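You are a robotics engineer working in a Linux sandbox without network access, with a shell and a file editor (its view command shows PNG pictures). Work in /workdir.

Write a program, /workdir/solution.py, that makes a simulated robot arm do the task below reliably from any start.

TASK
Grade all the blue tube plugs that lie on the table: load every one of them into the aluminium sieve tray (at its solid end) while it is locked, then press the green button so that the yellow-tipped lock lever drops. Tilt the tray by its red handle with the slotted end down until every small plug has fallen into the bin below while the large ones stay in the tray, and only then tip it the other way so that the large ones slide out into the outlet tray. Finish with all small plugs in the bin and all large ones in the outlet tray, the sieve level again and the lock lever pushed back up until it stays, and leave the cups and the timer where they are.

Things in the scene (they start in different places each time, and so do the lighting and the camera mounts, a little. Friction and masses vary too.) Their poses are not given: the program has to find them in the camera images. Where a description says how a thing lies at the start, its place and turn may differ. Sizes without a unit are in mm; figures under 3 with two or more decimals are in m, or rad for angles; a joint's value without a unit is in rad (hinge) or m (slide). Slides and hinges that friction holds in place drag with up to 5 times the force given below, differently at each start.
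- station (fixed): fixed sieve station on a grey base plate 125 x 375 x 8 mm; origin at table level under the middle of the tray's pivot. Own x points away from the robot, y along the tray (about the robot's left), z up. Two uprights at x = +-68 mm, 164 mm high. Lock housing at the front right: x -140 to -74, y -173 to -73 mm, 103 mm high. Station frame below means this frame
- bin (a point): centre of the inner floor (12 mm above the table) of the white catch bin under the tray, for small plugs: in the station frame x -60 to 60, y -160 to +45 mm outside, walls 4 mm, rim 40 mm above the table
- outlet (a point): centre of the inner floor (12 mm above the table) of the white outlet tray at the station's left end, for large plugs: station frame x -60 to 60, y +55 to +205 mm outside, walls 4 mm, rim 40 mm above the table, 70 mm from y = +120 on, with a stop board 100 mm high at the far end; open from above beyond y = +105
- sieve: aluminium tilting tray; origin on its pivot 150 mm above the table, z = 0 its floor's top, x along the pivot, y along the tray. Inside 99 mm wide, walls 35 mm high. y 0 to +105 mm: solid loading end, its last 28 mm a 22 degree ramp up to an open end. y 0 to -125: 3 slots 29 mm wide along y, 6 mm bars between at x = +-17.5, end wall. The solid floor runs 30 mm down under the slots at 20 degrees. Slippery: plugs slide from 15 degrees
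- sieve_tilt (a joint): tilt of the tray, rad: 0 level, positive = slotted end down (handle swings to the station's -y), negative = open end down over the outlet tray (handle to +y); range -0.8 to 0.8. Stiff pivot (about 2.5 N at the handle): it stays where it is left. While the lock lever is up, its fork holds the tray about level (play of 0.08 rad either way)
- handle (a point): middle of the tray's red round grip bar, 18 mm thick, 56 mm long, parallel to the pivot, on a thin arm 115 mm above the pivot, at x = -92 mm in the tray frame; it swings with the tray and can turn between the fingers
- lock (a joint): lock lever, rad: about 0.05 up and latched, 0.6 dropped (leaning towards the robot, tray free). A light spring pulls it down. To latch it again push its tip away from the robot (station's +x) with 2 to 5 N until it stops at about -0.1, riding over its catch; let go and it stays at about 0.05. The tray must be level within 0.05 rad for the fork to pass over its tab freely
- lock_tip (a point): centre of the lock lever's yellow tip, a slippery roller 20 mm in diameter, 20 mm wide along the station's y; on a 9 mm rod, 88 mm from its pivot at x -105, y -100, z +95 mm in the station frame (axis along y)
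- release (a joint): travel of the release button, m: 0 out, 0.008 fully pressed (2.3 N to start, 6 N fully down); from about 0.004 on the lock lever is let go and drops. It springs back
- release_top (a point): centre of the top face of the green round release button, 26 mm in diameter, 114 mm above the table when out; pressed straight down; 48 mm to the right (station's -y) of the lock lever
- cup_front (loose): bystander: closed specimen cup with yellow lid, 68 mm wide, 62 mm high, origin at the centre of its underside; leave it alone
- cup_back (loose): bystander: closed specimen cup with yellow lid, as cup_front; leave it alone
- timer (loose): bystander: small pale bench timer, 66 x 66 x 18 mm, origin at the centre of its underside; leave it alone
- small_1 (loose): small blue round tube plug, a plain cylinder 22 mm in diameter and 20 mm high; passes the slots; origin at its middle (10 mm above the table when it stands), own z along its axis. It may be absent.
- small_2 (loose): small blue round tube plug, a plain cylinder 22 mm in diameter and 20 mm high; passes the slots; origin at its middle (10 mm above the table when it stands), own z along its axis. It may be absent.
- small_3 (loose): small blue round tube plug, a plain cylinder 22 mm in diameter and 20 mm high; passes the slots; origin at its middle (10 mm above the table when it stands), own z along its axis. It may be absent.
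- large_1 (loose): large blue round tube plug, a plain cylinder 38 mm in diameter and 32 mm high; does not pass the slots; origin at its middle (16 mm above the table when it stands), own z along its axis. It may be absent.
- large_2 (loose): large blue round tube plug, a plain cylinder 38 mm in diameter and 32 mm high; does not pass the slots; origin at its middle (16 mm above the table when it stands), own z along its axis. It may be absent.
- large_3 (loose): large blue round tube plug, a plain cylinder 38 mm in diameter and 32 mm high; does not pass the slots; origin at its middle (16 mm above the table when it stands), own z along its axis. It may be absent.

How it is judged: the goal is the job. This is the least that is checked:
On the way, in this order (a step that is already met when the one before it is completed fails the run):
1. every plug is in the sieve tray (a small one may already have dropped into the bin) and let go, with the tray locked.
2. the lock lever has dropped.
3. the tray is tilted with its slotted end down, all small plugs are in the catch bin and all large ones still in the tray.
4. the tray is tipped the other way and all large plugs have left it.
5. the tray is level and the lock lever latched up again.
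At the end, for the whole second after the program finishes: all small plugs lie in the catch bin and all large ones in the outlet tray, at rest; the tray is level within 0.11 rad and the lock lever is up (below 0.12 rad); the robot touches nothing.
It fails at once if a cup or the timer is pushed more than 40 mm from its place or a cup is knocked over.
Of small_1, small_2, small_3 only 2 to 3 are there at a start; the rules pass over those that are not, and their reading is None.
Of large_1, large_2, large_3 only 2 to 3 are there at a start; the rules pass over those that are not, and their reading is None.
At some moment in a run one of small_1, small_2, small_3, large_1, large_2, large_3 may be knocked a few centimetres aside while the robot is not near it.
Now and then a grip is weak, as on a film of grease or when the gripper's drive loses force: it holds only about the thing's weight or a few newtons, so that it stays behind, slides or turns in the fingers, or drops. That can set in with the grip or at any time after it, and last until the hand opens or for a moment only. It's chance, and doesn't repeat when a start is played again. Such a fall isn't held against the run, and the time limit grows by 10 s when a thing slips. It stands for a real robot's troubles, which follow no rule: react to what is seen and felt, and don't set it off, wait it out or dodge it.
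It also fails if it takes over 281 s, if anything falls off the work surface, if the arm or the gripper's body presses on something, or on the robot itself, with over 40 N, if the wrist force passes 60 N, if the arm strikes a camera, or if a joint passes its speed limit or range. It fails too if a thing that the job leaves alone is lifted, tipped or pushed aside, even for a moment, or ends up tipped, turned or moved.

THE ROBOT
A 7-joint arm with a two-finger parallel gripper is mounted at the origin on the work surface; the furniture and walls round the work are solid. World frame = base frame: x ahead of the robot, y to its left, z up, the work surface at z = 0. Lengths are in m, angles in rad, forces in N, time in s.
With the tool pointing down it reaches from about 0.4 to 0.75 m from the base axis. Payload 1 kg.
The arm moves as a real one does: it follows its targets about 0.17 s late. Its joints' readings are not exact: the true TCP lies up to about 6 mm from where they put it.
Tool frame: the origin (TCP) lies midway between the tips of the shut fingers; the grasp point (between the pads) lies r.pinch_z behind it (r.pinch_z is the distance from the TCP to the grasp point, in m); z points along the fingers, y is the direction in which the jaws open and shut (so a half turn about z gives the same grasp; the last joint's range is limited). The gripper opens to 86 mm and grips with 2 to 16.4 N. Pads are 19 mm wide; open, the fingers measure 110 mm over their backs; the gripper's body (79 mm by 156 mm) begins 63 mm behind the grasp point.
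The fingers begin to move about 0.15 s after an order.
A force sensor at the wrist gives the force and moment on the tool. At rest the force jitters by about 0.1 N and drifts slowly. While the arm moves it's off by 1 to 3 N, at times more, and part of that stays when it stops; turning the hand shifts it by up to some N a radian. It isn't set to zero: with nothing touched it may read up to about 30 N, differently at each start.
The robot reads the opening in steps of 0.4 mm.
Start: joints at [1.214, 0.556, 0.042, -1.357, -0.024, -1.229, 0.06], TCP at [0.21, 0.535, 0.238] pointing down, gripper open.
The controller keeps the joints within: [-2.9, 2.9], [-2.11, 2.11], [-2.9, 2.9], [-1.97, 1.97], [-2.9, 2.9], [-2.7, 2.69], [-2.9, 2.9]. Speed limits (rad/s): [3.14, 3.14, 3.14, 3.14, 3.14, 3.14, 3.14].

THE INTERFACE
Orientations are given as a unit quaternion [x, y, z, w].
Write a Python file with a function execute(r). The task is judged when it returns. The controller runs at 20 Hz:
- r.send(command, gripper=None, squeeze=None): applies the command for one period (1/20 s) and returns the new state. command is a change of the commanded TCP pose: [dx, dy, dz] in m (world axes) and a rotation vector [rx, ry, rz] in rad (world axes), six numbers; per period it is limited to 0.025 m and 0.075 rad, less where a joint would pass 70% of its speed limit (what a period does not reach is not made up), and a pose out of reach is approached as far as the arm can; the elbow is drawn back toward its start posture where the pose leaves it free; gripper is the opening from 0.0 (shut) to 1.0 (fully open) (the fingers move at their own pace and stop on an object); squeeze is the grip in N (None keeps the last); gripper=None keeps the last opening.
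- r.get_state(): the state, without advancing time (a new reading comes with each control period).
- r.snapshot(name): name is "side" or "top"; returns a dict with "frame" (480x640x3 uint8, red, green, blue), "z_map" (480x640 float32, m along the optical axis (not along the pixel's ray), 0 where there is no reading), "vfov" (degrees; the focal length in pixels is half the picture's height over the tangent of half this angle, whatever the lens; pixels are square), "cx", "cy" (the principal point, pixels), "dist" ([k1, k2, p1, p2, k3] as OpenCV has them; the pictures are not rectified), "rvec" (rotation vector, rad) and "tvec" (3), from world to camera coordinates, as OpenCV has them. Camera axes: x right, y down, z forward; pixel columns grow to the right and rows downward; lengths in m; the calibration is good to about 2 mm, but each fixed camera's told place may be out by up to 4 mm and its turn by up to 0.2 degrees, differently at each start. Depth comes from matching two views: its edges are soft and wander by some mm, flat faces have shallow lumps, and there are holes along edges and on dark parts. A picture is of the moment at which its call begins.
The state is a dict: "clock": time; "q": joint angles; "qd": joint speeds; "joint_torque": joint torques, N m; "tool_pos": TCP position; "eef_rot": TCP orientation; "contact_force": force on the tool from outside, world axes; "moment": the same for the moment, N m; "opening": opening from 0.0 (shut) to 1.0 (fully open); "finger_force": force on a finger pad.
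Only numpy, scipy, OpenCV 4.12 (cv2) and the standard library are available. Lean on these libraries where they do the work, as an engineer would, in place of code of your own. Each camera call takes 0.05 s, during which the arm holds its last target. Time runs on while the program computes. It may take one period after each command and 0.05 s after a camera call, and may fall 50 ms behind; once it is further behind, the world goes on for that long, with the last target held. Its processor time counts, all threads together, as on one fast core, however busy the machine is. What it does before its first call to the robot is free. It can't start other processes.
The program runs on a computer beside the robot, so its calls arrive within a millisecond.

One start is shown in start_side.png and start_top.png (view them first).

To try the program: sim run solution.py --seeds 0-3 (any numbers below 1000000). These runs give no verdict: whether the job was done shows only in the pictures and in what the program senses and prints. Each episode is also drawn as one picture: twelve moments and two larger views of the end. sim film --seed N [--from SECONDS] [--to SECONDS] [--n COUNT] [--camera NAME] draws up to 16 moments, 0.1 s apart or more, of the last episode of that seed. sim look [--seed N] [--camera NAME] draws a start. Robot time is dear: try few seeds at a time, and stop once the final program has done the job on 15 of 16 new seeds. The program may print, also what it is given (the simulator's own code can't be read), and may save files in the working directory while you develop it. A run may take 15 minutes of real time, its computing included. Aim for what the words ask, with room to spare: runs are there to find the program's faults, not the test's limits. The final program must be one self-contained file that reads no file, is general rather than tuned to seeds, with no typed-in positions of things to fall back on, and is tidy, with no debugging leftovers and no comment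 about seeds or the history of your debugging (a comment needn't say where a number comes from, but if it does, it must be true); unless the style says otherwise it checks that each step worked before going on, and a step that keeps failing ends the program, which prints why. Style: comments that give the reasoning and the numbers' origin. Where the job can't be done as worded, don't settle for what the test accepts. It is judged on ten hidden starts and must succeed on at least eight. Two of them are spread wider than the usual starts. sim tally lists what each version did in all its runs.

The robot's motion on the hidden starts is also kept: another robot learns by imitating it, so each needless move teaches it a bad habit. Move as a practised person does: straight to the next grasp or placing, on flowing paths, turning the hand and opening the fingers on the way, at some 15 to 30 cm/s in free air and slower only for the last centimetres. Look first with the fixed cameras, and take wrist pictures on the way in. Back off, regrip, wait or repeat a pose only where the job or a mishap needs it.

View /workdir/start_side.png

View /workdir/start_top.png

```bash
cd /workdir; ls -la; sim --help; sim run --help; sim look --help; sim film --help; nproc; python3 -c "import numpy,scipy,cv2;print(numpy.__version__,scipy.__version__,cv2.__version__)"; python3 -c "import matplotlib"
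```

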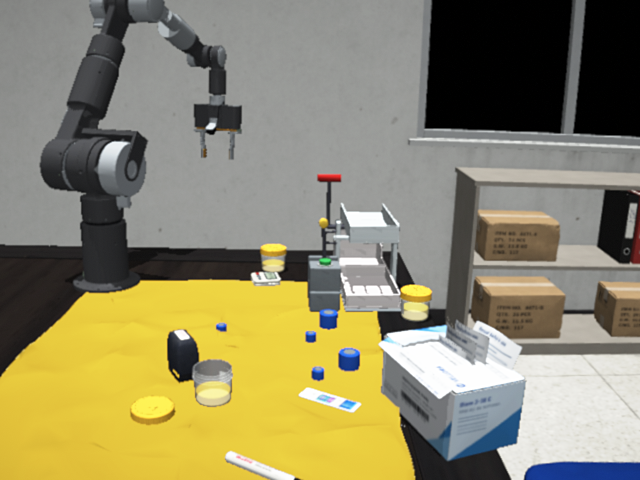

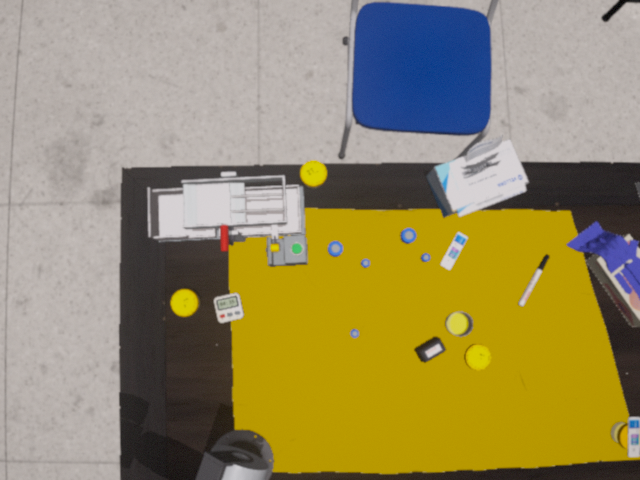

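```text
total 712
drwxr-xr-x  3 agent agent   4096 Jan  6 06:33 .
drwxr-xr-x 23 root  root    4096 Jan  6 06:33 ..
drwxr-xr-x  2 agent agent   4096 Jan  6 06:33 pics
-rw-r--r--  1 agent agent 335084 Jan  1  1970 start_side.png
-rw-r--r--  1 agent agent 377698 Jan  1  1970 start_top.png
usage: sim [-h] {run,look,film,tally} ...

positional arguments:
  {run,look,film,tally}

options:
  -h, --help            show this help message and exit
usage: sim run [-h] [--seeds SEEDS] [--film] program

positional arguments:
  program

options:
  -h, --help     show this help message and exit
  --seeds SEEDS
  --film
usage: sim look [-h] [--seed SEED] [--camera CAMERA]

options:
  -h, --help       show this help message and exit
  --seed SEED
  --camera CAMERA
usage: sim film [-h] [--seed SEED] [--from START] [--to STOP] [--n N]
                [--camera CAMERA]

options:
  -h, --help       show this help message and exit
  --seed SEED
  --from START
  --to STOP
  --n N
  --camera CAMERA
4
2.3.5 1.16.1 4.12.0
Traceback (most recent call last):
  File "<string>", line 1, in <module>
    import matplotlib
ModuleNotFoundError: No module named 'matplotlib'
```

```bash
cd /workdir; mkdir -p data; cat > grab.py <<'E'
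import numpy as np, pickle, os, glob
def execute(r):
    s=r.get_state()
    d={'state':s,'pinch':r.pinch_z}
    for n in ('top','side'):
        d[n]=[r.snapshot(n) for _ in range(3)]
    k=len(glob.glob('/workdir/data/s*.pkl'))
    import hashlib
    h=hashlib.md5(np.asarray(d['top'][0]['tvec']).tobytes()).hexdigest()[:6]
    pickle.dump(d,open(f'/workdir/data/s_{h}.pkl','wb'))
    print(h,s,r.pinch_z,[a for a in dir(r) if a[0]!='_'])
    for n in ('top','side'): print({k:v for k,v in d[n][0].items() if k not in('frame','z_map')})
E
time sim run grab.py --seeds 0-7; ls data pics
```

```text
seed 0: ran (1.6 s)
  peaks (forces smoothed over 0.04 s; joint_speed as a share of its limit): {'wrist_N': 1.5, 'joint_speed': 0.01}
  printed:
    711be6 {'clock': 0.0, 'q': array([ 1.21355331,  0.5669643 ,  0.04388795, -1.36630406, -0.02125875,
           -1.22933746,  0.0603303 ]), 'qd': array([-4.15514810e-03,  8.93694320e-03, -8.08251426e-05, -6.02865207e-03,
            1.88320423e-03,  1.54790053e-03,  5.78472743e-04]), 'joint_torque': array([ -0.13794972, -29.87033304,  -1.69794091,   8.90224433,
            -0.63021378,  -0.05798152,   0.06335407]), 'tool_pos': array([0.20702104, 0.53160435, 0.22882339]), 'eef_rot': array([ 0.82590659,  0.56371102, -0.00922029,  0.00481395]), 'contact_force': array([  6.24950497,  12.06010296, -20.20376912]), 'moment': array([ 0.30989277, -0.37938987, -0.13205226]), 'finger_force': 0.0, 'opening': 0.9988543371522095} 0.0115 ['Unreachable', 'get_state', 'pinch_z', 'send', 'snapshot']
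    {'vfov': 44.79402375119449, 'cx': 318.19569085997233, 'cy': 245.54488849118488, 'dist': array([-0.10704799,  0.        ,  0.        ,  0.        ,  0.        ]), 'rvec': array([ 2.18259561, -2.17349923,  0.09589635]), 'tvec': array([-0.16420617,  0.51922899,  1.43850092])}
    {'vfov': 40.74261726055384, 'cx': 315.8139333989157, 'cy': 242.71006968169016, 'dist': array([-0.1369892,  0.       ,  0.       ,  0.       ,  0.       ]), 'rvec': array([ 1.81250789, -0.03489643, -0.00277962]), 'tvec': array([-0.49111074,  0.13584973,  1.52302725])}
seed 1: ran (1.6 s)
  peaks (forces smoothed over 0.04 s; joint_speed as a share of its limit): {'wrist_N': 1.5, 'joint_speed': 0.01}
  printed:
    877fd5 {'clock': 0.0, 'q': array([ 1.21357276,  0.56698212,  0.04386083, -1.36632342, -0.02125325,
           -1.22928603,  0.06029186]), 'qd': array([-0.00390335,  0.00957643,  0.00320441, -0.00453901,  0.00209935,
            0.00024086,  0.0010718 ]), 'joint_torque': array([ -0.12875325, -29.80190257,  -1.66504388,   8.98370317,
            -0.56925678,  -0.03169942,   0.06228264]), 'tool_pos': array([0.20702307, 0.53160809, 0.2288079 ]), 'eef_rot': array([ 0.82589728,  0.5637248 , -0.00921242,  0.00481293]), 'contact_force': array([  1.8093634 , -11.46262945,  -5.20888105]), 'moment': array([-0.12939619,  0.03646257, -0.13764612]), 'finger_force': 0.0, 'opening': 0.9988543371522095} 0.0115 ['Unreachable', 'get_state', 'pinch_z', 'send', 'snapshot']
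    {'vfov': 44.79402375119449, 'cx': 318.19569085997233, 'cy': 245.54488849118488, 'dist': array([-0.10704799,  0.        ,  0.        ,  0.        ,  0.        ]), 'rvec': array([ 2.17251461, -2.21453308,  0.07559134]), 'tvec': array([-0.17347941,  0.48952017,  1.44676802])}
    {'vfov': 40.74261726055384, 'cx': 315.8139333989157, 'cy': 242.71006968169016, 'dist': array([-0.1369892,  0.       ,  0.       ,  0.       ,  0.       ]), 'rvec': array([ 1.84569173, -0.01299714, -0.00495527]), 'tvec': array([-0.49030162,  0.1021631 ,  1.53392396])}
seed 2: ran (1.6 s)
  peaks (forces smoothed over 0.04 s; joint_speed as a share of its limit): {'wrist_N': 1.5, 'joint_speed': 0.01}
  printed:
    57287a {'clock': 0.0, 'q': array([ 1.21359893,  0.56698279,  0.04387333, -1.36630587, -0.02127441,
           -1.22927043,  0.06030482]), 'qd': array([-0.00135981,  0.01026346,  0.00237717, -0.00728399,  0.00188678,
           -0.00063775,  0.00053952]), 'joint_torque': array([-1.39184231e-01, -2.98647140e+01, -1.76731865e+00,  8.90149791e+00,
           -6.11466521e-01, -5.33372400e-02, -1.06643140e-02]), 'tool_pos': array([0.20701352, 0.5316269 , 0.22881329]), 'eef_rot': array([ 0.82588877,  0.56373759, -0.00919528,  0.00480835]), 'contact_force': array([ -0.46682524,  -4.39643792, -17.32911564]), 'moment': array([ 0.15171358,  0.23883409, -0.06567401]), 'finger_force': 0.0, 'opening': 0.9988543371522095} 0.0115 ['Unreachable', 'get_state', 'pinch_z', 'send', 'snapshot']
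    {'vfov': 44.79402375119449, 'cx': 318.19569085997233, 'cy': 245.54488849118488, 'dist': array([-0.10704799,  0.        ,  0.        ,  0.        ,  0.        ]), 'rvec': array([ 2.14551627, -2.20923092,  0.08587922]), 'tvec': array([-0.15957383,  0.50798753,  1.46591711])}
    {'vfov': 40.74261726055384, 'cx': 315.8139333989157, 'cy': 242.71006968169016, 'dist': array([-0.1369892,  0.       ,  0.       ,  0.       ,  0.       ]), 'rvec': array([ 1.81360856, -0.0258102 , -0.00478005]), 'tvec': array([-0.504073  ,  0.14907126,  1.53127749])}
seed 3: ran (1.6 s)
  peaks (forces smoothed over 0.04 s; joint_speed as a share of its limit): {'wrist_N': 1.5, 'joint_speed': 0.01}
  printed:
    bc2d11 {'clock': 0.0, 'q': array([ 1.21358007,  0.56697929,  0.04385391, -1.36630808, -0.02122708,
           -1.22929627,  0.06031096]), 'qd': array([-0.00225864,  0.0106033 ,  0.00100544, -0.00688307,  0.00105254,
           -0.0021139 ,  0.00031497]), 'joint_torque': array([-6.97094524e-02, -2.98354918e+01, -1.73159185e+00,  8.83900358e+00,
           -6.13245589e-01, -1.36184695e-02,  7.65643718e-02]), 'tool_pos': array([0.20701616, 0.53161314, 0.22881382]), 'eef_rot': array([ 0.8259049 ,  0.56371367, -0.00921563,  0.00480251]), 'contact_force': array([ 5.6819105 , -0.03446319,  0.50792849]), 'moment': array([ 0.00114758, -0.07853376, -0.04146054]), 'finger_force': 0.0, 'opening': 0.9988543371522095} 0.0115 ['Unreachable', 'get_state', 'pinch_z', 'send', 'snapshot']
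    {'vfov': 44.79402375119449, 'cx': 318.19569085997233, 'cy': 245.54488849118488, 'dist': array([-0.10704799,  0.        ,  0.        ,  0.        ,  0.        ]), 'rvec': array([ 2.17020557, -2.19801711,  0.07122951]), 'tvec': array([-0.16663462,  0.50112137,  1.46689549])}
    {'vfov': 40.74261726055384, 'cx': 315.8139333989157, 'cy': 242.71006968169016, 'dist': array([-0.1369892,  0.       ,  0.       ,  0.       ,  0.       ]), 'rvec': array([1.83266793e+00, 8.18671571e-04, 3.88898263e-02]), 'tvec': array([-0.51086656,  0.09483651,  1.52832264])}
seed 4: ran (1.6 s)
  peaks (forces smoothed over 0.04 s; joint_speed as a share of its limit): {'wrist_N': 1.5, 'joint_speed': 0.01}
  printed:
    c56512 {'clock': 0.0, 'q': array([ 1.21357734,  0.56698294,  0.04386784, -1.36629249, -0.0212492 ,
           -1.2292976 ,  0.06026876]), 'qd': array([-0.00293107,  0.00888542,  0.00055473, -0.00562255,  0.00171296,
           -0.00141112,  0.0003105 ]), 'joint_torque': array([-1.14626763e-01, -2.99200951e+01, -1.75659857e+00,  8.91404726e+00,
           -6.44375465e-01,  3.67501004e-02, -2.72415903e-02]), 'tool_pos': array([0.20701967, 0.53162034, 0.22881694]), 'eef_rot': array([ 0.82588845,  0.5637379 , -0.00920732,  0.00480423]), 'contact_force': array([-14.12782115,  -1.17105479,  -4.27952819]), 'moment': array([ 0.02254459,  0.4323993 , -0.16366987]), 'finger_force': 0.0, 'opening': 0.9988543371522095} 0.0115 ['Unreachable', 'get_state', 'pinch_z', 'send', 'snapshot']
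    {'vfov': 44.79402375119449, 'cx': 318.19569085997233, 'cy': 245.54488849118488, 'dist': array([-0.10704799,  0.        ,  0.        ,  0.        ,  0.        ]), 'rvec': array([ 2.14529619, -2.21353136,  0.10462624]), 'tvec': array([-0.16910119,  0.53183074,  1.43035   ])}
    {'vfov': 40.74261726055384, 'cx': 315.8139333989157, 'cy': 242.71006968169016, 'dist': array([-0.1369892,  0.       ,  0.       ,  0.       ,  0.       ]), 'rvec': array([ 1.82539914e+00, -1.09369788e-04,  3.34627201e-02]), 'tvec': array([-0.51269597,  0.11974175,  1.52017098])}
seed 5: ran (1.6 s)
  peaks (forces smoothed over 0.04 s; joint_speed as a share of its limit): {'wrist_N': 1.5, 'joint_speed': 0.01}
  printed:
    05a483 {'clock': 0.0, 'q': array([ 1.21358154,  0.56696232,  0.04386279, -1.36633774, -0.0212455 ,
           -1.22932203,  0.06026287]), 'qd': array([-0.0032778 ,  0.00812371,  0.00186888, -0.00605549,  0.00181155,
           -0.00323794, -0.00068785]), 'joint_torque': array([ -0.08608458, -29.9367157 ,  -1.69388094,   8.80750543,
            -0.65672391,  -0.07033184,   0.09127952]), 'tool_pos': array([0.20701023, 0.53159554, 0.22881437]), 'eef_rot': array([ 0.82588666,  0.56374006, -0.00922683,  0.0048192 ]), 'contact_force': array([  2.77994313, -14.19244129,  -2.76775365]), 'moment': array([-0.82965011, -0.27830536,  0.60497155]), 'finger_force': 0.0, 'opening': 0.9988543371522095} 0.0115 ['Unreachable', 'get_state', 'pinch_z', 'send', 'snapshot']
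    {'vfov': 44.79402375119449, 'cx': 318.19569085997233, 'cy': 245.54488849118488, 'dist': array([-0.10704799,  0.        ,  0.        ,  0.        ,  0.        ]), 'rvec': array([ 2.1545774 , -2.19458418,  0.10544156]), 'tvec': array([-0.16850306,  0.5141267 ,  1.46006366])}
    {'vfov': 40.74261726055384, 'cx': 315.8139333989157, 'cy': 242.71006968169016, 'dist': array([-0.1369892,  0.       ,  0.       ,  0.       ,  0.       ]), 'rvec': array([ 1.8173731 , -0.01146548, -0.01981911]), 'tvec': array([-0.4845241 ,  0.13175012,  1.54186175])}
seed 6: ran (1.6 s)
  peaks (forces smoothed over 0.04 s; joint_speed as a share of its limit): {'wrist_N': 1.5, 'joint_speed': 0.01}
  printed:
    ddc8ca {'clock': 0.0, 'q': array([ 1.21355157,  0.56695913,  0.04386208, -1.36631643, -0.02128087,
           -1.22927378,  0.06029651]), 'qd': array([-0.0023197 ,  0.00875062,  0.00079576, -0.00549518,  0.00140301,
           -0.00151632,  0.00047357]), 'joint_torque': array([-5.65943907e-02, -2.98054486e+01, -1.69502052e+00,  8.91452011e+00,
           -6.86961595e-01, -1.82606856e-02,  1.45058069e-02]), 'tool_pos': array([0.20704417, 0.53160958, 0.22882429]), 'eef_rot': array([ 0.82590182,  0.56371858, -0.00918769,  0.00481033]), 'contact_force': array([-6.31540458, 16.03357426,  1.78884244]), 'moment': array([0.41139905, 0.15192931, 0.09126029]), 'finger_force': 0.0, 'opening': 0.9988543371522095} 0.0115 ['Unreachable', 'get_state', 'pinch_z', 'send', 'snapshot']
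    {'vfov': 44.79402375119449, 'cx': 318.19569085997233, 'cy': 245.54488849118488, 'dist': array([-0.10704799,  0.        ,  0.        ,  0.        ,  0.        ]), 'rvec': array([ 2.20321173, -2.15327546,  0.08194871]), 'tvec': array([-0.19456361,  0.49464599,  1.4676123 ])}
    {'vfov': 40.74261726055384, 'cx': 315.8139333989157, 'cy': 242.71006968169016, 'dist': array([-0.1369892,  0.       ,  0.       ,  0.       ,  0.       ]), 'rvec': array([ 1.83113694, -0.01208273,  0.01669715]), 'tvec': array([-0.49998682,  0.11514096,  1.53697339])}
seed 7: ran (1.6 s)
  peaks (forces smoothed over 0.04 s; joint_speed as a share of its limit): {'wrist_N': 1.5, 'joint_speed': 0.01}
  printed:
    13a246 {'clock': 0.0, 'q': array([ 1.21355869,  0.5669836 ,  0.04385794, -1.36634521, -0.02124904,
           -1.22931574,  0.06029549]), 'qd': array([-0.00235527,  0.00980123,  0.00275833, -0.0070155 ,  0.00168707,
           -0.00039253, -0.00033432]), 'joint_torque': array([ 2.46284674e-03, -2.99121641e+01, -1.80883098e+00,  8.97784532e+00,
           -6.49406860e-01, -1.31551265e-01,  6.83835701e-02]), 'tool_pos': array([0.20702467, 0.53158703, 0.22880019]), 'eef_rot': array([ 0.82590299,  0.56371595, -0.00923422,  0.00482807]), 'contact_force': array([  3.36664996, -11.26350515,   1.25299923]), 'moment': array([-0.25004205, -0.06960314,  0.02039426]), 'finger_force': 0.0, 'opening': 0.9988543371522095} 0.0115 ['Unreachable', 'get_state', 'pinch_z', 'send', 'snapshot']
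    {'vfov': 44.79402375119449, 'cx': 318.19569085997233, 'cy': 245.54488849118488, 'dist': array([-0.10704799,  0.        ,  0.        ,  0.        ,  0.        ]), 'rvec': array([ 2.18293068, -2.21765886,  0.10280062]), 'tvec': array([-0.19328947,  0.49764977,  1.43693607])}
    {'vfov': 40.74261726055384, 'cx': 315.8139333989157, 'cy': 242.71006968169016, 'dist': array([-0.1369892,  0.       ,  0.       ,  0.       ,  0.       ]), 'rvec': array([1.80329785, 0.00632242, 0.02598861]), 'tvec': array([-0.49540462,  0.11760136,  1.54093522])}
8 run
data:
s_05a483.pkl
s_13a246.pkl
s_57287a.pkl
s_711be6.pkl
s_877fd5.pkl
s_bc2d11.pkl
s_c56512.pkl
s_ddc8ca.pkl

pics:

real	0m14.783s
user	0m0.022s
sys	0m0.004s
```

```bash
cd /workdir; i=0; for h in 711be6 877fd5 57287a bc2d11 c56512 05a483 ddc8ca 13a246; do mv data/s_$h.pkl data/s$i.pkl; i=$((i+1)); done
cat > v.py <<'E'
import pickle,cv2,numpy as np
D=[pickle.load(open(f'data/s{i}.pkl','rb')) for i in range(8)]
for n,sl in (('top',np.s_[130:430,100:520]),('side',np.s_[130:430,100:520])):
    ims=[d[n][0]['frame'][sl][...,::-1] for d in D]
    cv2.imwrite(f'pics/all_{n}.png',np.vstack([np.hstack(ims[i:i+4]) for i in (0,4)]))
d=D[0]
t=cv2.resize(d['top'][0]['frame'][140:340,130:430,::-1],None,fx=4,fy=4,interpolation=cv2.INTER_CUBIC)
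s=cv2.resize(d['side'][0]['frame'][160:390,230:450,::-1],None,fx=4,fy=4,interpolation=cv2.INTER_CUBIC)
cv2.imwrite('pics/t.png',t);cv2.imwrite('pics/s.png',s)
E
python3 v.py; sim look --seed 0 --camera wrist; sim look --seed 0
```

View /workdir/pics/all_top.png

View /workdir/pics/all_side.png

View /workdir/pics/t.png

View /workdir/pics/s.png

```text
picture: /workdir/pics/look_2.png
refused: cameras: side, top
```

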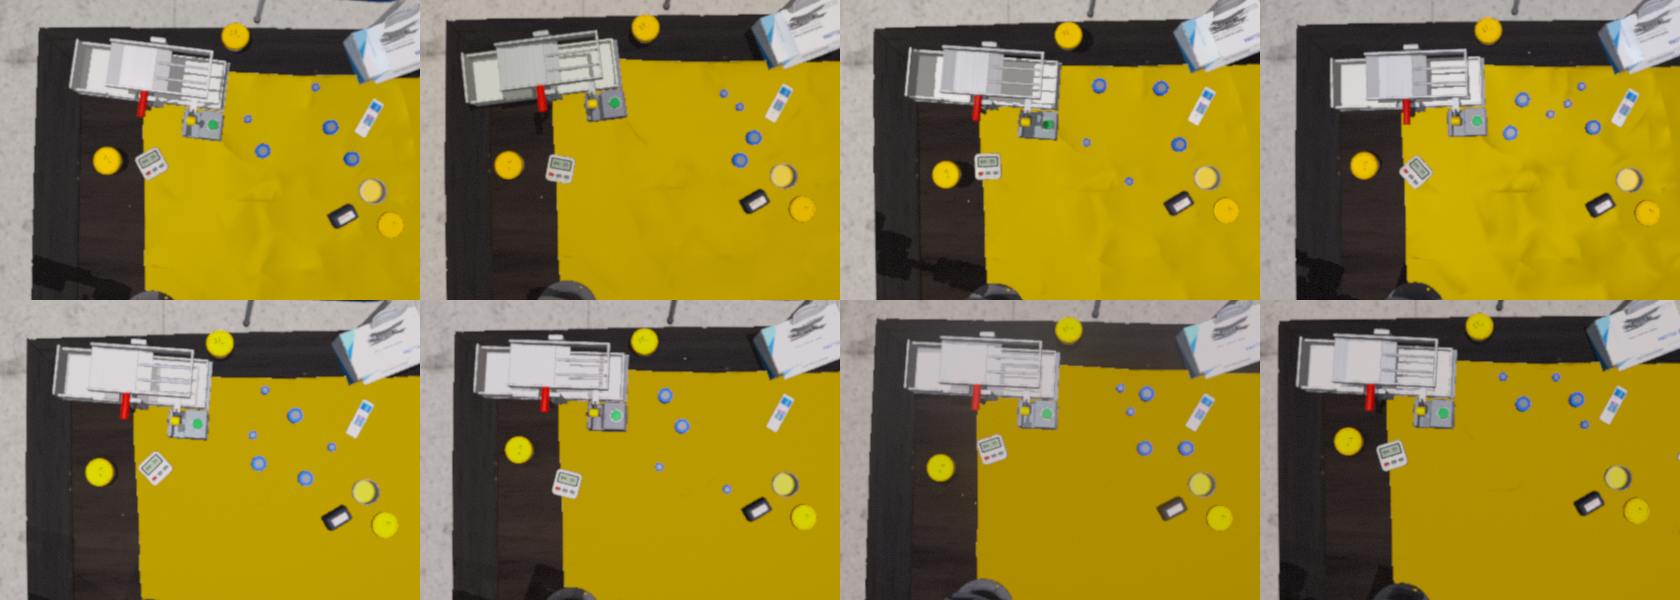

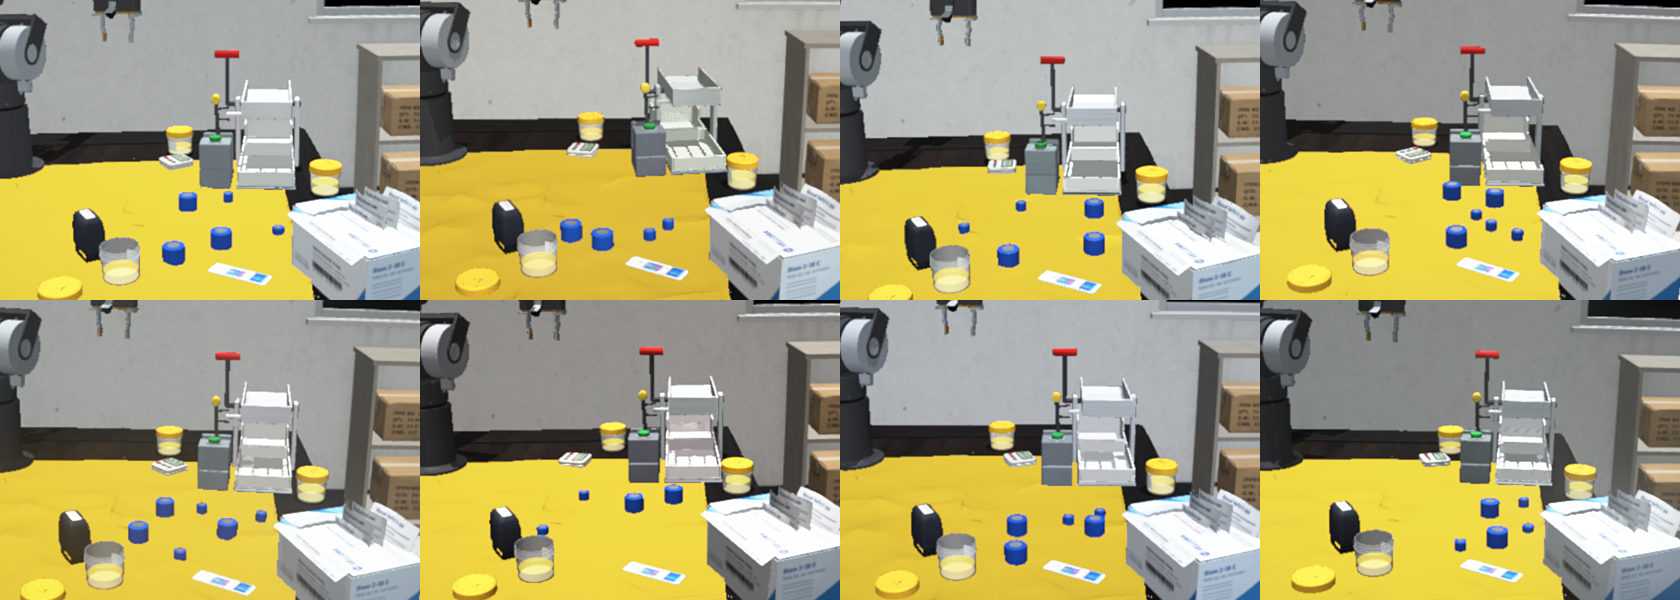

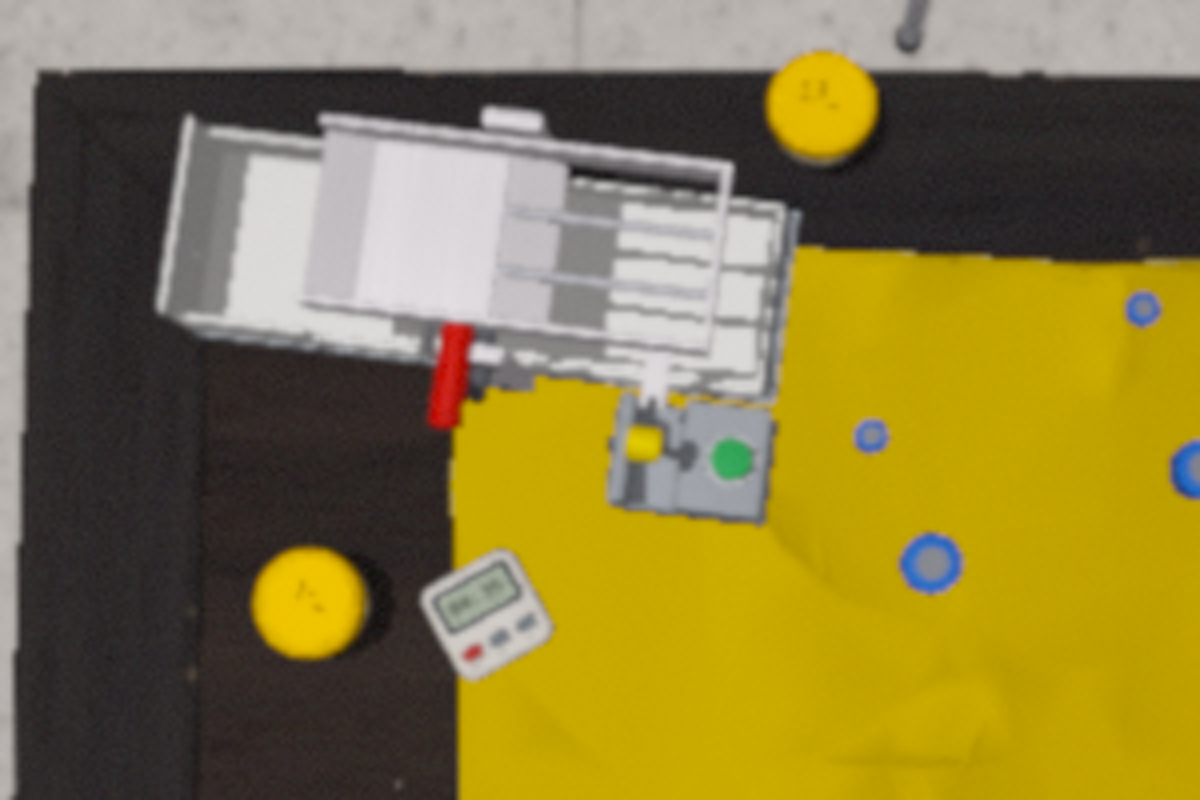

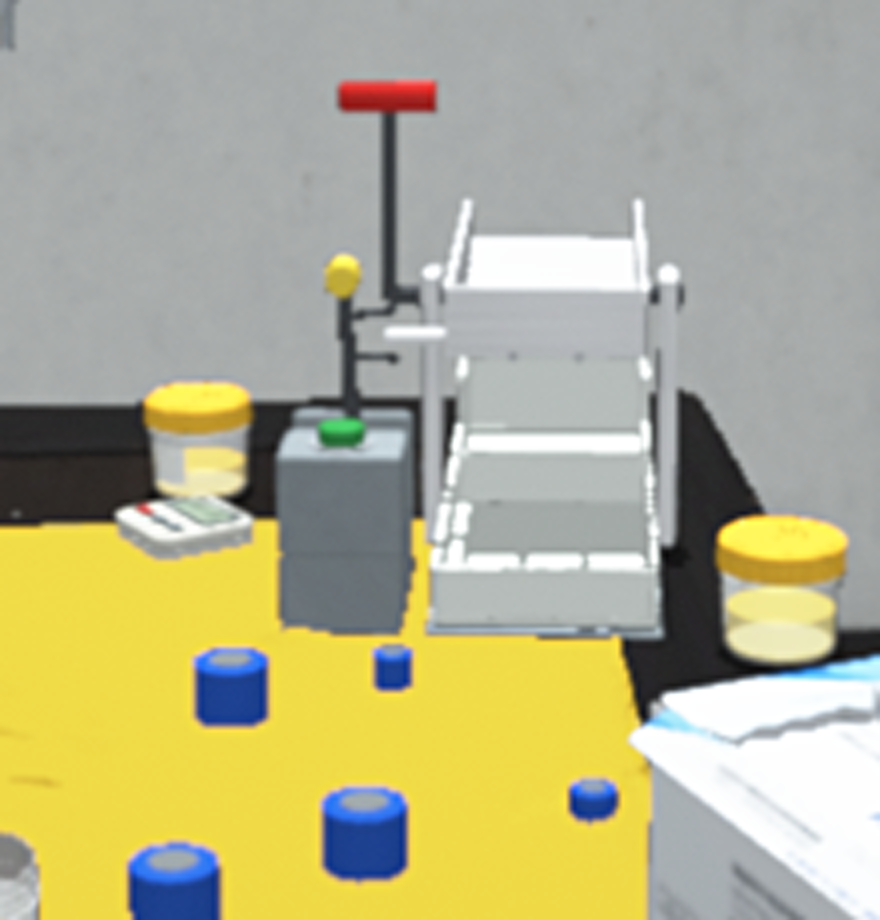

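```bash
cd /workdir; cat > geo.py <<'E'
import pickle,cv2,numpy as np
class View:
    def __init__(s,d):
        s.rgb=d['frame'];s.z=d['z_map'];f=240/np.tan(np.radians(d['vfov'])/2)
        s.K=np.array([[f,0,d['cx']],[0,f,d['cy']],[0,0,1]]);s.dist=np.array(d['dist']);s.rvec=np.array(d['rvec']);s.t=np.array(d['tvec'])
        s.R=cv2.Rodrigues(s.rvec)[0];s.c=-s.R.T@s.t;s.hsv=cv2.cvtColor(s.rgb,cv2.COLOR_RGB2HSV)
    def rays(s,uv):
        n=cv2.undistortPoints(np.asarray(uv,float).reshape(-1,1,2),s.K,s.dist).reshape(-1,2)
        return np.c_[n,np.ones(len(n))]@s.R
    def cloud(s):
        v,u=np.mgrid[:480,:640]
        return (s.c+s.rays(np.c_[u.ravel(),v.ravel()])*s.z.reshape(-1,1)).reshape(480,640,3)
    def at(s,uv,z):
        d=s.rays(uv)[0];return s.c+d*(z-s.c[2])/d[2]
    def proj(s,p): return cv2.projectPoints(np.asarray(p,float).reshape(-1,3),s.rvec,s.t,s.K,s.dist)[0].reshape(-1,2)
E
cat > v2.py <<'E'
from geo import *
np.set_printoptions(precision=4,suppress=True,linewidth=150)
for i in range(8):
    d=pickle.load(open(f'data/s{i}.pkl','rb'))
    print('---',i)
    for n in('top','side'):
        V=View(d[n][0]);P=V.cloud();h,s,v=[V.hsv[...,k].astype(int) for k in range(3)]
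        print(n,V.c)
        roi=(P[...,0]>.25)&(P[...,0]<.85)&(abs(P[...,1])<.55)&(P[...,2]>-.02)|(V.z==0)
        for nm,m,z in(('red',((h<8)|(h>170))&(s>130)&(v>70),.265),('green',(h>50)&(h<85)&(s>100)&(v>50),.114),('blue',(h>100)&(h<125)&(s>110)&(v>60),.02)):
            k,l,st,c=cv2.connectedComponentsWithStats((m&roi).astype('u1'))
            for j in range(1,k):
                if st[j,4]>12 and (i<2 or nm!='blue'):
                    mm=(l==j)&(V.z>0)
                    print(' ',nm,st[j],V.at(c[j],z),np.median(P[mm],0) if mm.any() else None,mm.sum(),np.median(V.hsv[l==j],0))
        if i==0:
            im=cv2.applyColorMap(np.clip(P[...,2]/.28*255+10,0,255).astype('u1'),cv2.COLORMAP_TURBO);im[V.z==0]=0
            cv2.imwrite(f'pics/z_{n}.png',cv2.resize(im[130:400,120:520],None,fx=3,fy=3,interpolation=0))
            print(np.abs(d[n][0]['z_map']-d[n][1]['z_map'])[300:340,300:340].mean(),np.abs(d[n][0]['frame'].astype(int)-d[n][1]['frame']).mean())
E
python3 v2.py
```

View /workdir/pics/z_top.png

View /workdir/pics/z_side.png

```text
--- 0
top [ 0.3939 -0.1599  1.4782]
  red [236 221  13  27 218] [ 0.5226 -0.0013  0.265 ] [ 0.5301 -0.0036  0.2632] 176 [  1. 227. 184.]
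  green [308 250  10  10  72] [ 0.4913 -0.1486  0.114 ] [ 0.4913 -0.1475  0.1194] 72 [ 70. 169. 165.]
  blue [377   1   6  10  16] [ 1.1627 -0.3235  0.02  ] None 0 [111.  181.5 135. ]
  blue [508  35   2  29  37] [ 1.0416 -0.6663  0.02  ] None 0 [111. 169. 130.]
  blue [508  66   2  11  17] [ 0.9855 -0.6628  0.02  ] None 0 [109. 201. 128.]
  blue [506  88   3  29  40] [ 0.8961 -0.6546  0.02  ] None 0 [110.  190.5 130. ]
  blue [410 125  16   2  22] [ 0.832  -0.4163  0.02  ] None 0 [110. 192.  93.]
  blue [435 126  17   3  25] [ 0.8279 -0.4851  0.02  ] None 0 [110. 206.  95.]
  blue [459 171   6  16  48] [ 0.694  -0.5295  0.02  ] [ 0.6737 -0.5068  0.112 ] 48 [102. 149. 195.]
  blue [446 180  18  33 118] [ 0.6423 -0.5094  0.02  ] [ 0.6405 -0.5083  0.0231] 118 [103.5 168.5 118. ]
  blue [412 214   7   7  21] [ 0.593  -0.4058  0.02  ] [ 0.5915 -0.4044  0.0223] 21 [111. 133. 172.]
  blue [423 251  15  13 101] [ 0.4921 -0.4427  0.02  ] [ 0.4908 -0.4373  0.0349] 101 [108. 183. 182.]
  blue [356 274  14  14  95] [ 0.4328 -0.2728  0.02  ] [ 0.4314 -0.2709  0.0339] 95 [109. 167. 187.]
  blue [444 282  15  14 107] [ 0.4135 -0.4955  0.02  ] [ 0.4142 -0.4905  0.0336] 107 [109. 170. 181.]
0.011954524 1.1613368055555555
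side [ 0.4688 -1.4569  0.4868]
  red [315 180  24   8 169] [ 0.5213 -0.0054  0.265 ] [0.5201 0.016  0.2614] 75 [  0. 205. 168.]
  green [310 264  11   7  65] [ 0.4886 -0.1611  0.114 ] [ 0.4886 -0.1523  0.1105] 65 [ 67. 164. 149.]
  blue [279 323  18  18 260] [ 0.4304 -0.284   0.02  ] [ 0.4298 -0.2846  0.0205] 258 [111. 205. 145.]
  blue [324 323   9   9  70] [ 0.5092 -0.2618  0.02  ] [ 0.5104 -0.2406  0.0118] 70 [111.  206.5 145. ]
  blue [422 323  31   6  51] [ 0.7217 -0.276   0.02  ] [ 0.6762 -0.4722  0.0945] 4 [105. 143. 172.]
  blue [311 357  20  23 369] [ 0.4896 -0.4547  0.02  ] [ 0.4886 -0.4561  0.0185] 355 [111. 204. 143.]
  blue [373 356  11   9  75] [ 0.5898 -0.4261  0.02  ] [ 0.5913 -0.4099  0.0111] 72 [111. 206. 146.]
  blue [262 371  22  24 396] [ 0.4119 -0.5051  0.02  ] [ 0.413  -0.5089  0.0199] 382 [111. 204. 143.]
  blue [355 404  11   3  15] [ 0.5442 -0.5855  0.02  ] [ 0.5468 -0.5469 -0.0008] 15 [106. 175. 247.]
  blue [513 432  20  13  43] [ 0.7555 -0.7037  0.02  ] None 0 [105. 190. 139.]
  blue [561 462  15   3  30] [ 0.7958 -0.7672  0.02  ] None 0 [112.  208.5 161.5]
  blue [542 465  14  15  40] [ 0.7603 -0.7816  0.02  ] None 0 [112. 214. 155.]
0.035082303 0.5347005208333333
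--- 1
top [ 0.3962 -0.1713  1.4753]
  red [216 215  12  27 241] [0.5098 0.0213 0.265 ] [0.512  0.0199 0.2663] 190 [  2. 249. 187.]
  green [290 228  10  10  75] [ 0.512  -0.1268  0.114 ] [ 0.5124 -0.1261  0.1129] 75 [ 69. 189. 160.]
  blue [495  30   2  19  29] [ 1.0238 -0.6602  0.02  ] None 0 [109. 191. 132.]
  blue [491  58   6  49  81] [ 0.9044 -0.6502  0.02  ] None 0 [109. 202. 130.]
  blue [361 100  15   9  28] [ 0.8446 -0.3164  0.02  ] None 0 [110.  202.5  78. ]
  blue [476 108  15   7  20] [ 0.8244 -0.6162  0.02  ] None 0 [111. 188.  95.]
  blue [439 112  13   2  17] [ 0.8217 -0.5152  0.02  ] None 0 [110. 207.  82.]
  blue [448 157   5  16  38] [ 0.6872 -0.5231  0.02  ] [ 0.67   -0.5025  0.1041] 38 [101. 148. 193.]
  blue [435 166  18  32  95] [ 0.6365 -0.5048  0.02  ] [ 0.6328 -0.5027  0.0284] 95 [103. 171.  85.]
  blue [401 220   6   7  15] [ 0.537  -0.3967  0.02  ] [ 0.5348 -0.3957  0.0148] 15 [110. 136. 174.]
  blue [416 234   7   6  14] [ 0.5015 -0.4345  0.02  ] [ 0.5007 -0.4341  0.0132] 14 [110.  141.  172.5]
  blue [427 261  14  13  98] [ 0.426  -0.4697  0.02  ] [ 0.4262 -0.466   0.0259] 98 [108.  175.5 188. ]
  blue [413 284  14  13  97] [ 0.3696 -0.4334  0.02  ] [ 0.3699 -0.4301  0.0306] 97 [108. 171. 187.]
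side [ 0.4863 -1.4517  0.5098]
  red [315 169  24   8 150] [0.5186 0.0054 0.265 ] [0.5214 0.0295 0.2616] 33 [  1.  208.  221.5]
  green [324 253  11   7  67] [ 0.5183 -0.151   0.114 ] [ 0.5199 -0.1339  0.1063] 50 [ 66. 168. 150.]
  blue [420 322  24   4  55] [ 0.7131 -0.301   0.02  ] [ 0.6889 -0.4716  0.0918] 19 [103. 143. 222.]
  blue [240 349  22  24 386] [ 0.3773 -0.4527  0.02  ] [ 0.377  -0.4518  0.018 ] 382 [110. 206. 170.]
  blue [343 349  11  11  99] [ 0.5432 -0.43    0.02  ] [ 0.5447 -0.4087  0.0088] 97 [110. 206. 172.]
  blue [271 358  22  23 375] [ 0.432  -0.4864  0.02  ] [ 0.4317 -0.487   0.0183] 345 [110. 206. 171.]
  blue [324 358  11  13 115] [ 0.5099 -0.4689  0.02  ] [ 0.5101 -0.4502  0.0091] 115 [110. 206. 170.]
  blue [507 416  23  28  58] [ 0.77   -0.6928  0.02  ] None 0 [105.  165.5 161. ]
  blue [575 455  26   5  85] [ 0.8405 -0.7565  0.02  ] None 0 [111. 215. 119.]
  blue [617 455  23   4  68] [ 0.8944 -0.7596  0.02  ] None 0 [111. 216. 112.]
  blue [545 457  25   6  61] [ 0.7977 -0.7572  0.02  ] None 0 [111. 217. 121.]
  blue [539 466   5  14  39] [ 0.7664 -0.7844  0.02  ] None 0 [111. 215.  94.]
--- 2
top [ 0.3807 -0.1779  1.502 ]
  red [232 225  10  27 207] [ 0.5047 -0.0002  0.265 ] [ 0.5075 -0.0015  0.2696] 173 [  1. 219. 181.]
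  green [303 250  10   9  73] [ 0.4756 -0.1485  0.114 ] [ 0.4755 -0.1496  0.118 ] 73 [ 69. 174. 137.]
side [ 0.4908 -1.458   0.5045]
  red [301 187  23   7 143] [0.5002 0.0179 0.265 ] [0.506  0.0126 0.2655] 46 [  0. 205. 164.]
  green [295 271  12   7  69] [ 0.4718 -0.1547  0.114 ] [ 0.4725 -0.1447  0.1098] 67 [ 67. 161. 127.]
--- 3
top [ 0.3962 -0.1784  1.4973]
  red [241 229  11  25 176] [ 0.4957 -0.0211  0.265 ] [ 0.4964 -0.0242  0.2712] 129 [  1. 221. 184.]
  green [313 247   9   9  67] [ 0.4798 -0.1696  0.114 ] [ 0.4791 -0.1703  0.1198] 67 [ 71. 156. 182.]
side [ 0.4684 -1.4613  0.5008]
  red [301 176  24   8 172] [ 0.4947 -0.0422  0.265 ] [0.4928 0.0085 0.2554] 102 [  1.  204.  176.5]
  green [300 261  12   7  69] [ 0.4826 -0.1897  0.114 ] [ 0.4822 -0.1721  0.1076] 67 [ 67. 162. 170.]
--- 4
top [ 0.3979 -0.1728  1.4728]
  red [219 223  11  27 241] [0.5296 0.011  0.265 ] [0.5324 0.0099 0.2599] 138 [  1. 230. 201.]
  green [293 249   9  10  73] [ 0.5013 -0.135   0.114 ] [ 0.5029 -0.1347  0.1048] 70 [ 71. 178. 190.]
side [ 0.4754 -1.4497  0.5103]
  red [316 182  24   8 155] [0.5329 0.0174 0.265 ] [0.5313 0.018  0.2639] 40 [  1. 181. 197.]
  green [309 266  11   7  62] [ 0.5039 -0.1487  0.114 ] [ 0.5062 -0.137   0.1081] 50 [ 66.  140.  153.5]
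--- 5
top [ 0.3717 -0.1723  1.5022]
  red [220 217  10  26 230] [0.5252 0.0231 0.265 ] [0.5295 0.0239 0.2614] 151 [  2.  233.  196.5]
  green [292 241   9   9  65] [ 0.5048 -0.124   0.114 ] [ 0.5054 -0.1241  0.1066] 64 [ 71. 156. 197.]
side [ 0.4983 -1.4617  0.4945]
  red [320 177  23   8 167] [0.5256 0.0522 0.265 ] [0.5228 0.0291 0.2679] 65 [  1. 207. 211.]
  green [318 259  12   7  65] [ 0.5035 -0.1236  0.114 ] [ 0.5058 -0.1313  0.1141] 52 [ 67. 166. 176.]
--- 6
top [ 0.3804 -0.1915  1.5017]
  red [231 215  10  26 200] [ 0.5142 -0.0067  0.265 ] [ 0.5167 -0.0098  0.2709] 141 [  1. 188. 188.]
  green [303 239   8   9  61] [ 0.4962 -0.1557  0.114 ] [ 0.496  -0.1567  0.1199] 61 [ 68. 137. 181.]
side [ 0.4724 -1.4638  0.5094]
  red [313 179  24   7 142] [ 0.518  -0.0048  0.265 ] [0.5217 0.0209 0.2586] 77 [  0.  211.  185.5]
  green [311 262  12   7  68] [ 0.4987 -0.1625  0.114 ] [ 0.4992 -0.1577  0.1114] 68 [ 68.  167.  155.5]
--- 7
top [ 0.398  -0.1613  1.4715]
  red [204 214  11  28 256] [0.5185 0.031  0.265 ] [0.5222 0.0289 0.2646] 179 [  1. 229. 180.]
  green [279 238   9  10  76] [ 0.4963 -0.1164  0.114 ] [ 0.4959 -0.1164  0.112 ] 76 [ 72.  177.  176.5]
side [ 0.471  -1.477   0.4798]
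  red [316 181  23   7 147] [0.5171 0.0359 0.265 ] [0.5325 0.0675 0.2593] 46 [  1. 179. 195.]
  green [310 261  12   6  60] [ 0.4918 -0.1275  0.114 ] [ 0.4925 -0.1117  0.108 ] 58 [ 67.  159.5 171.5]
```

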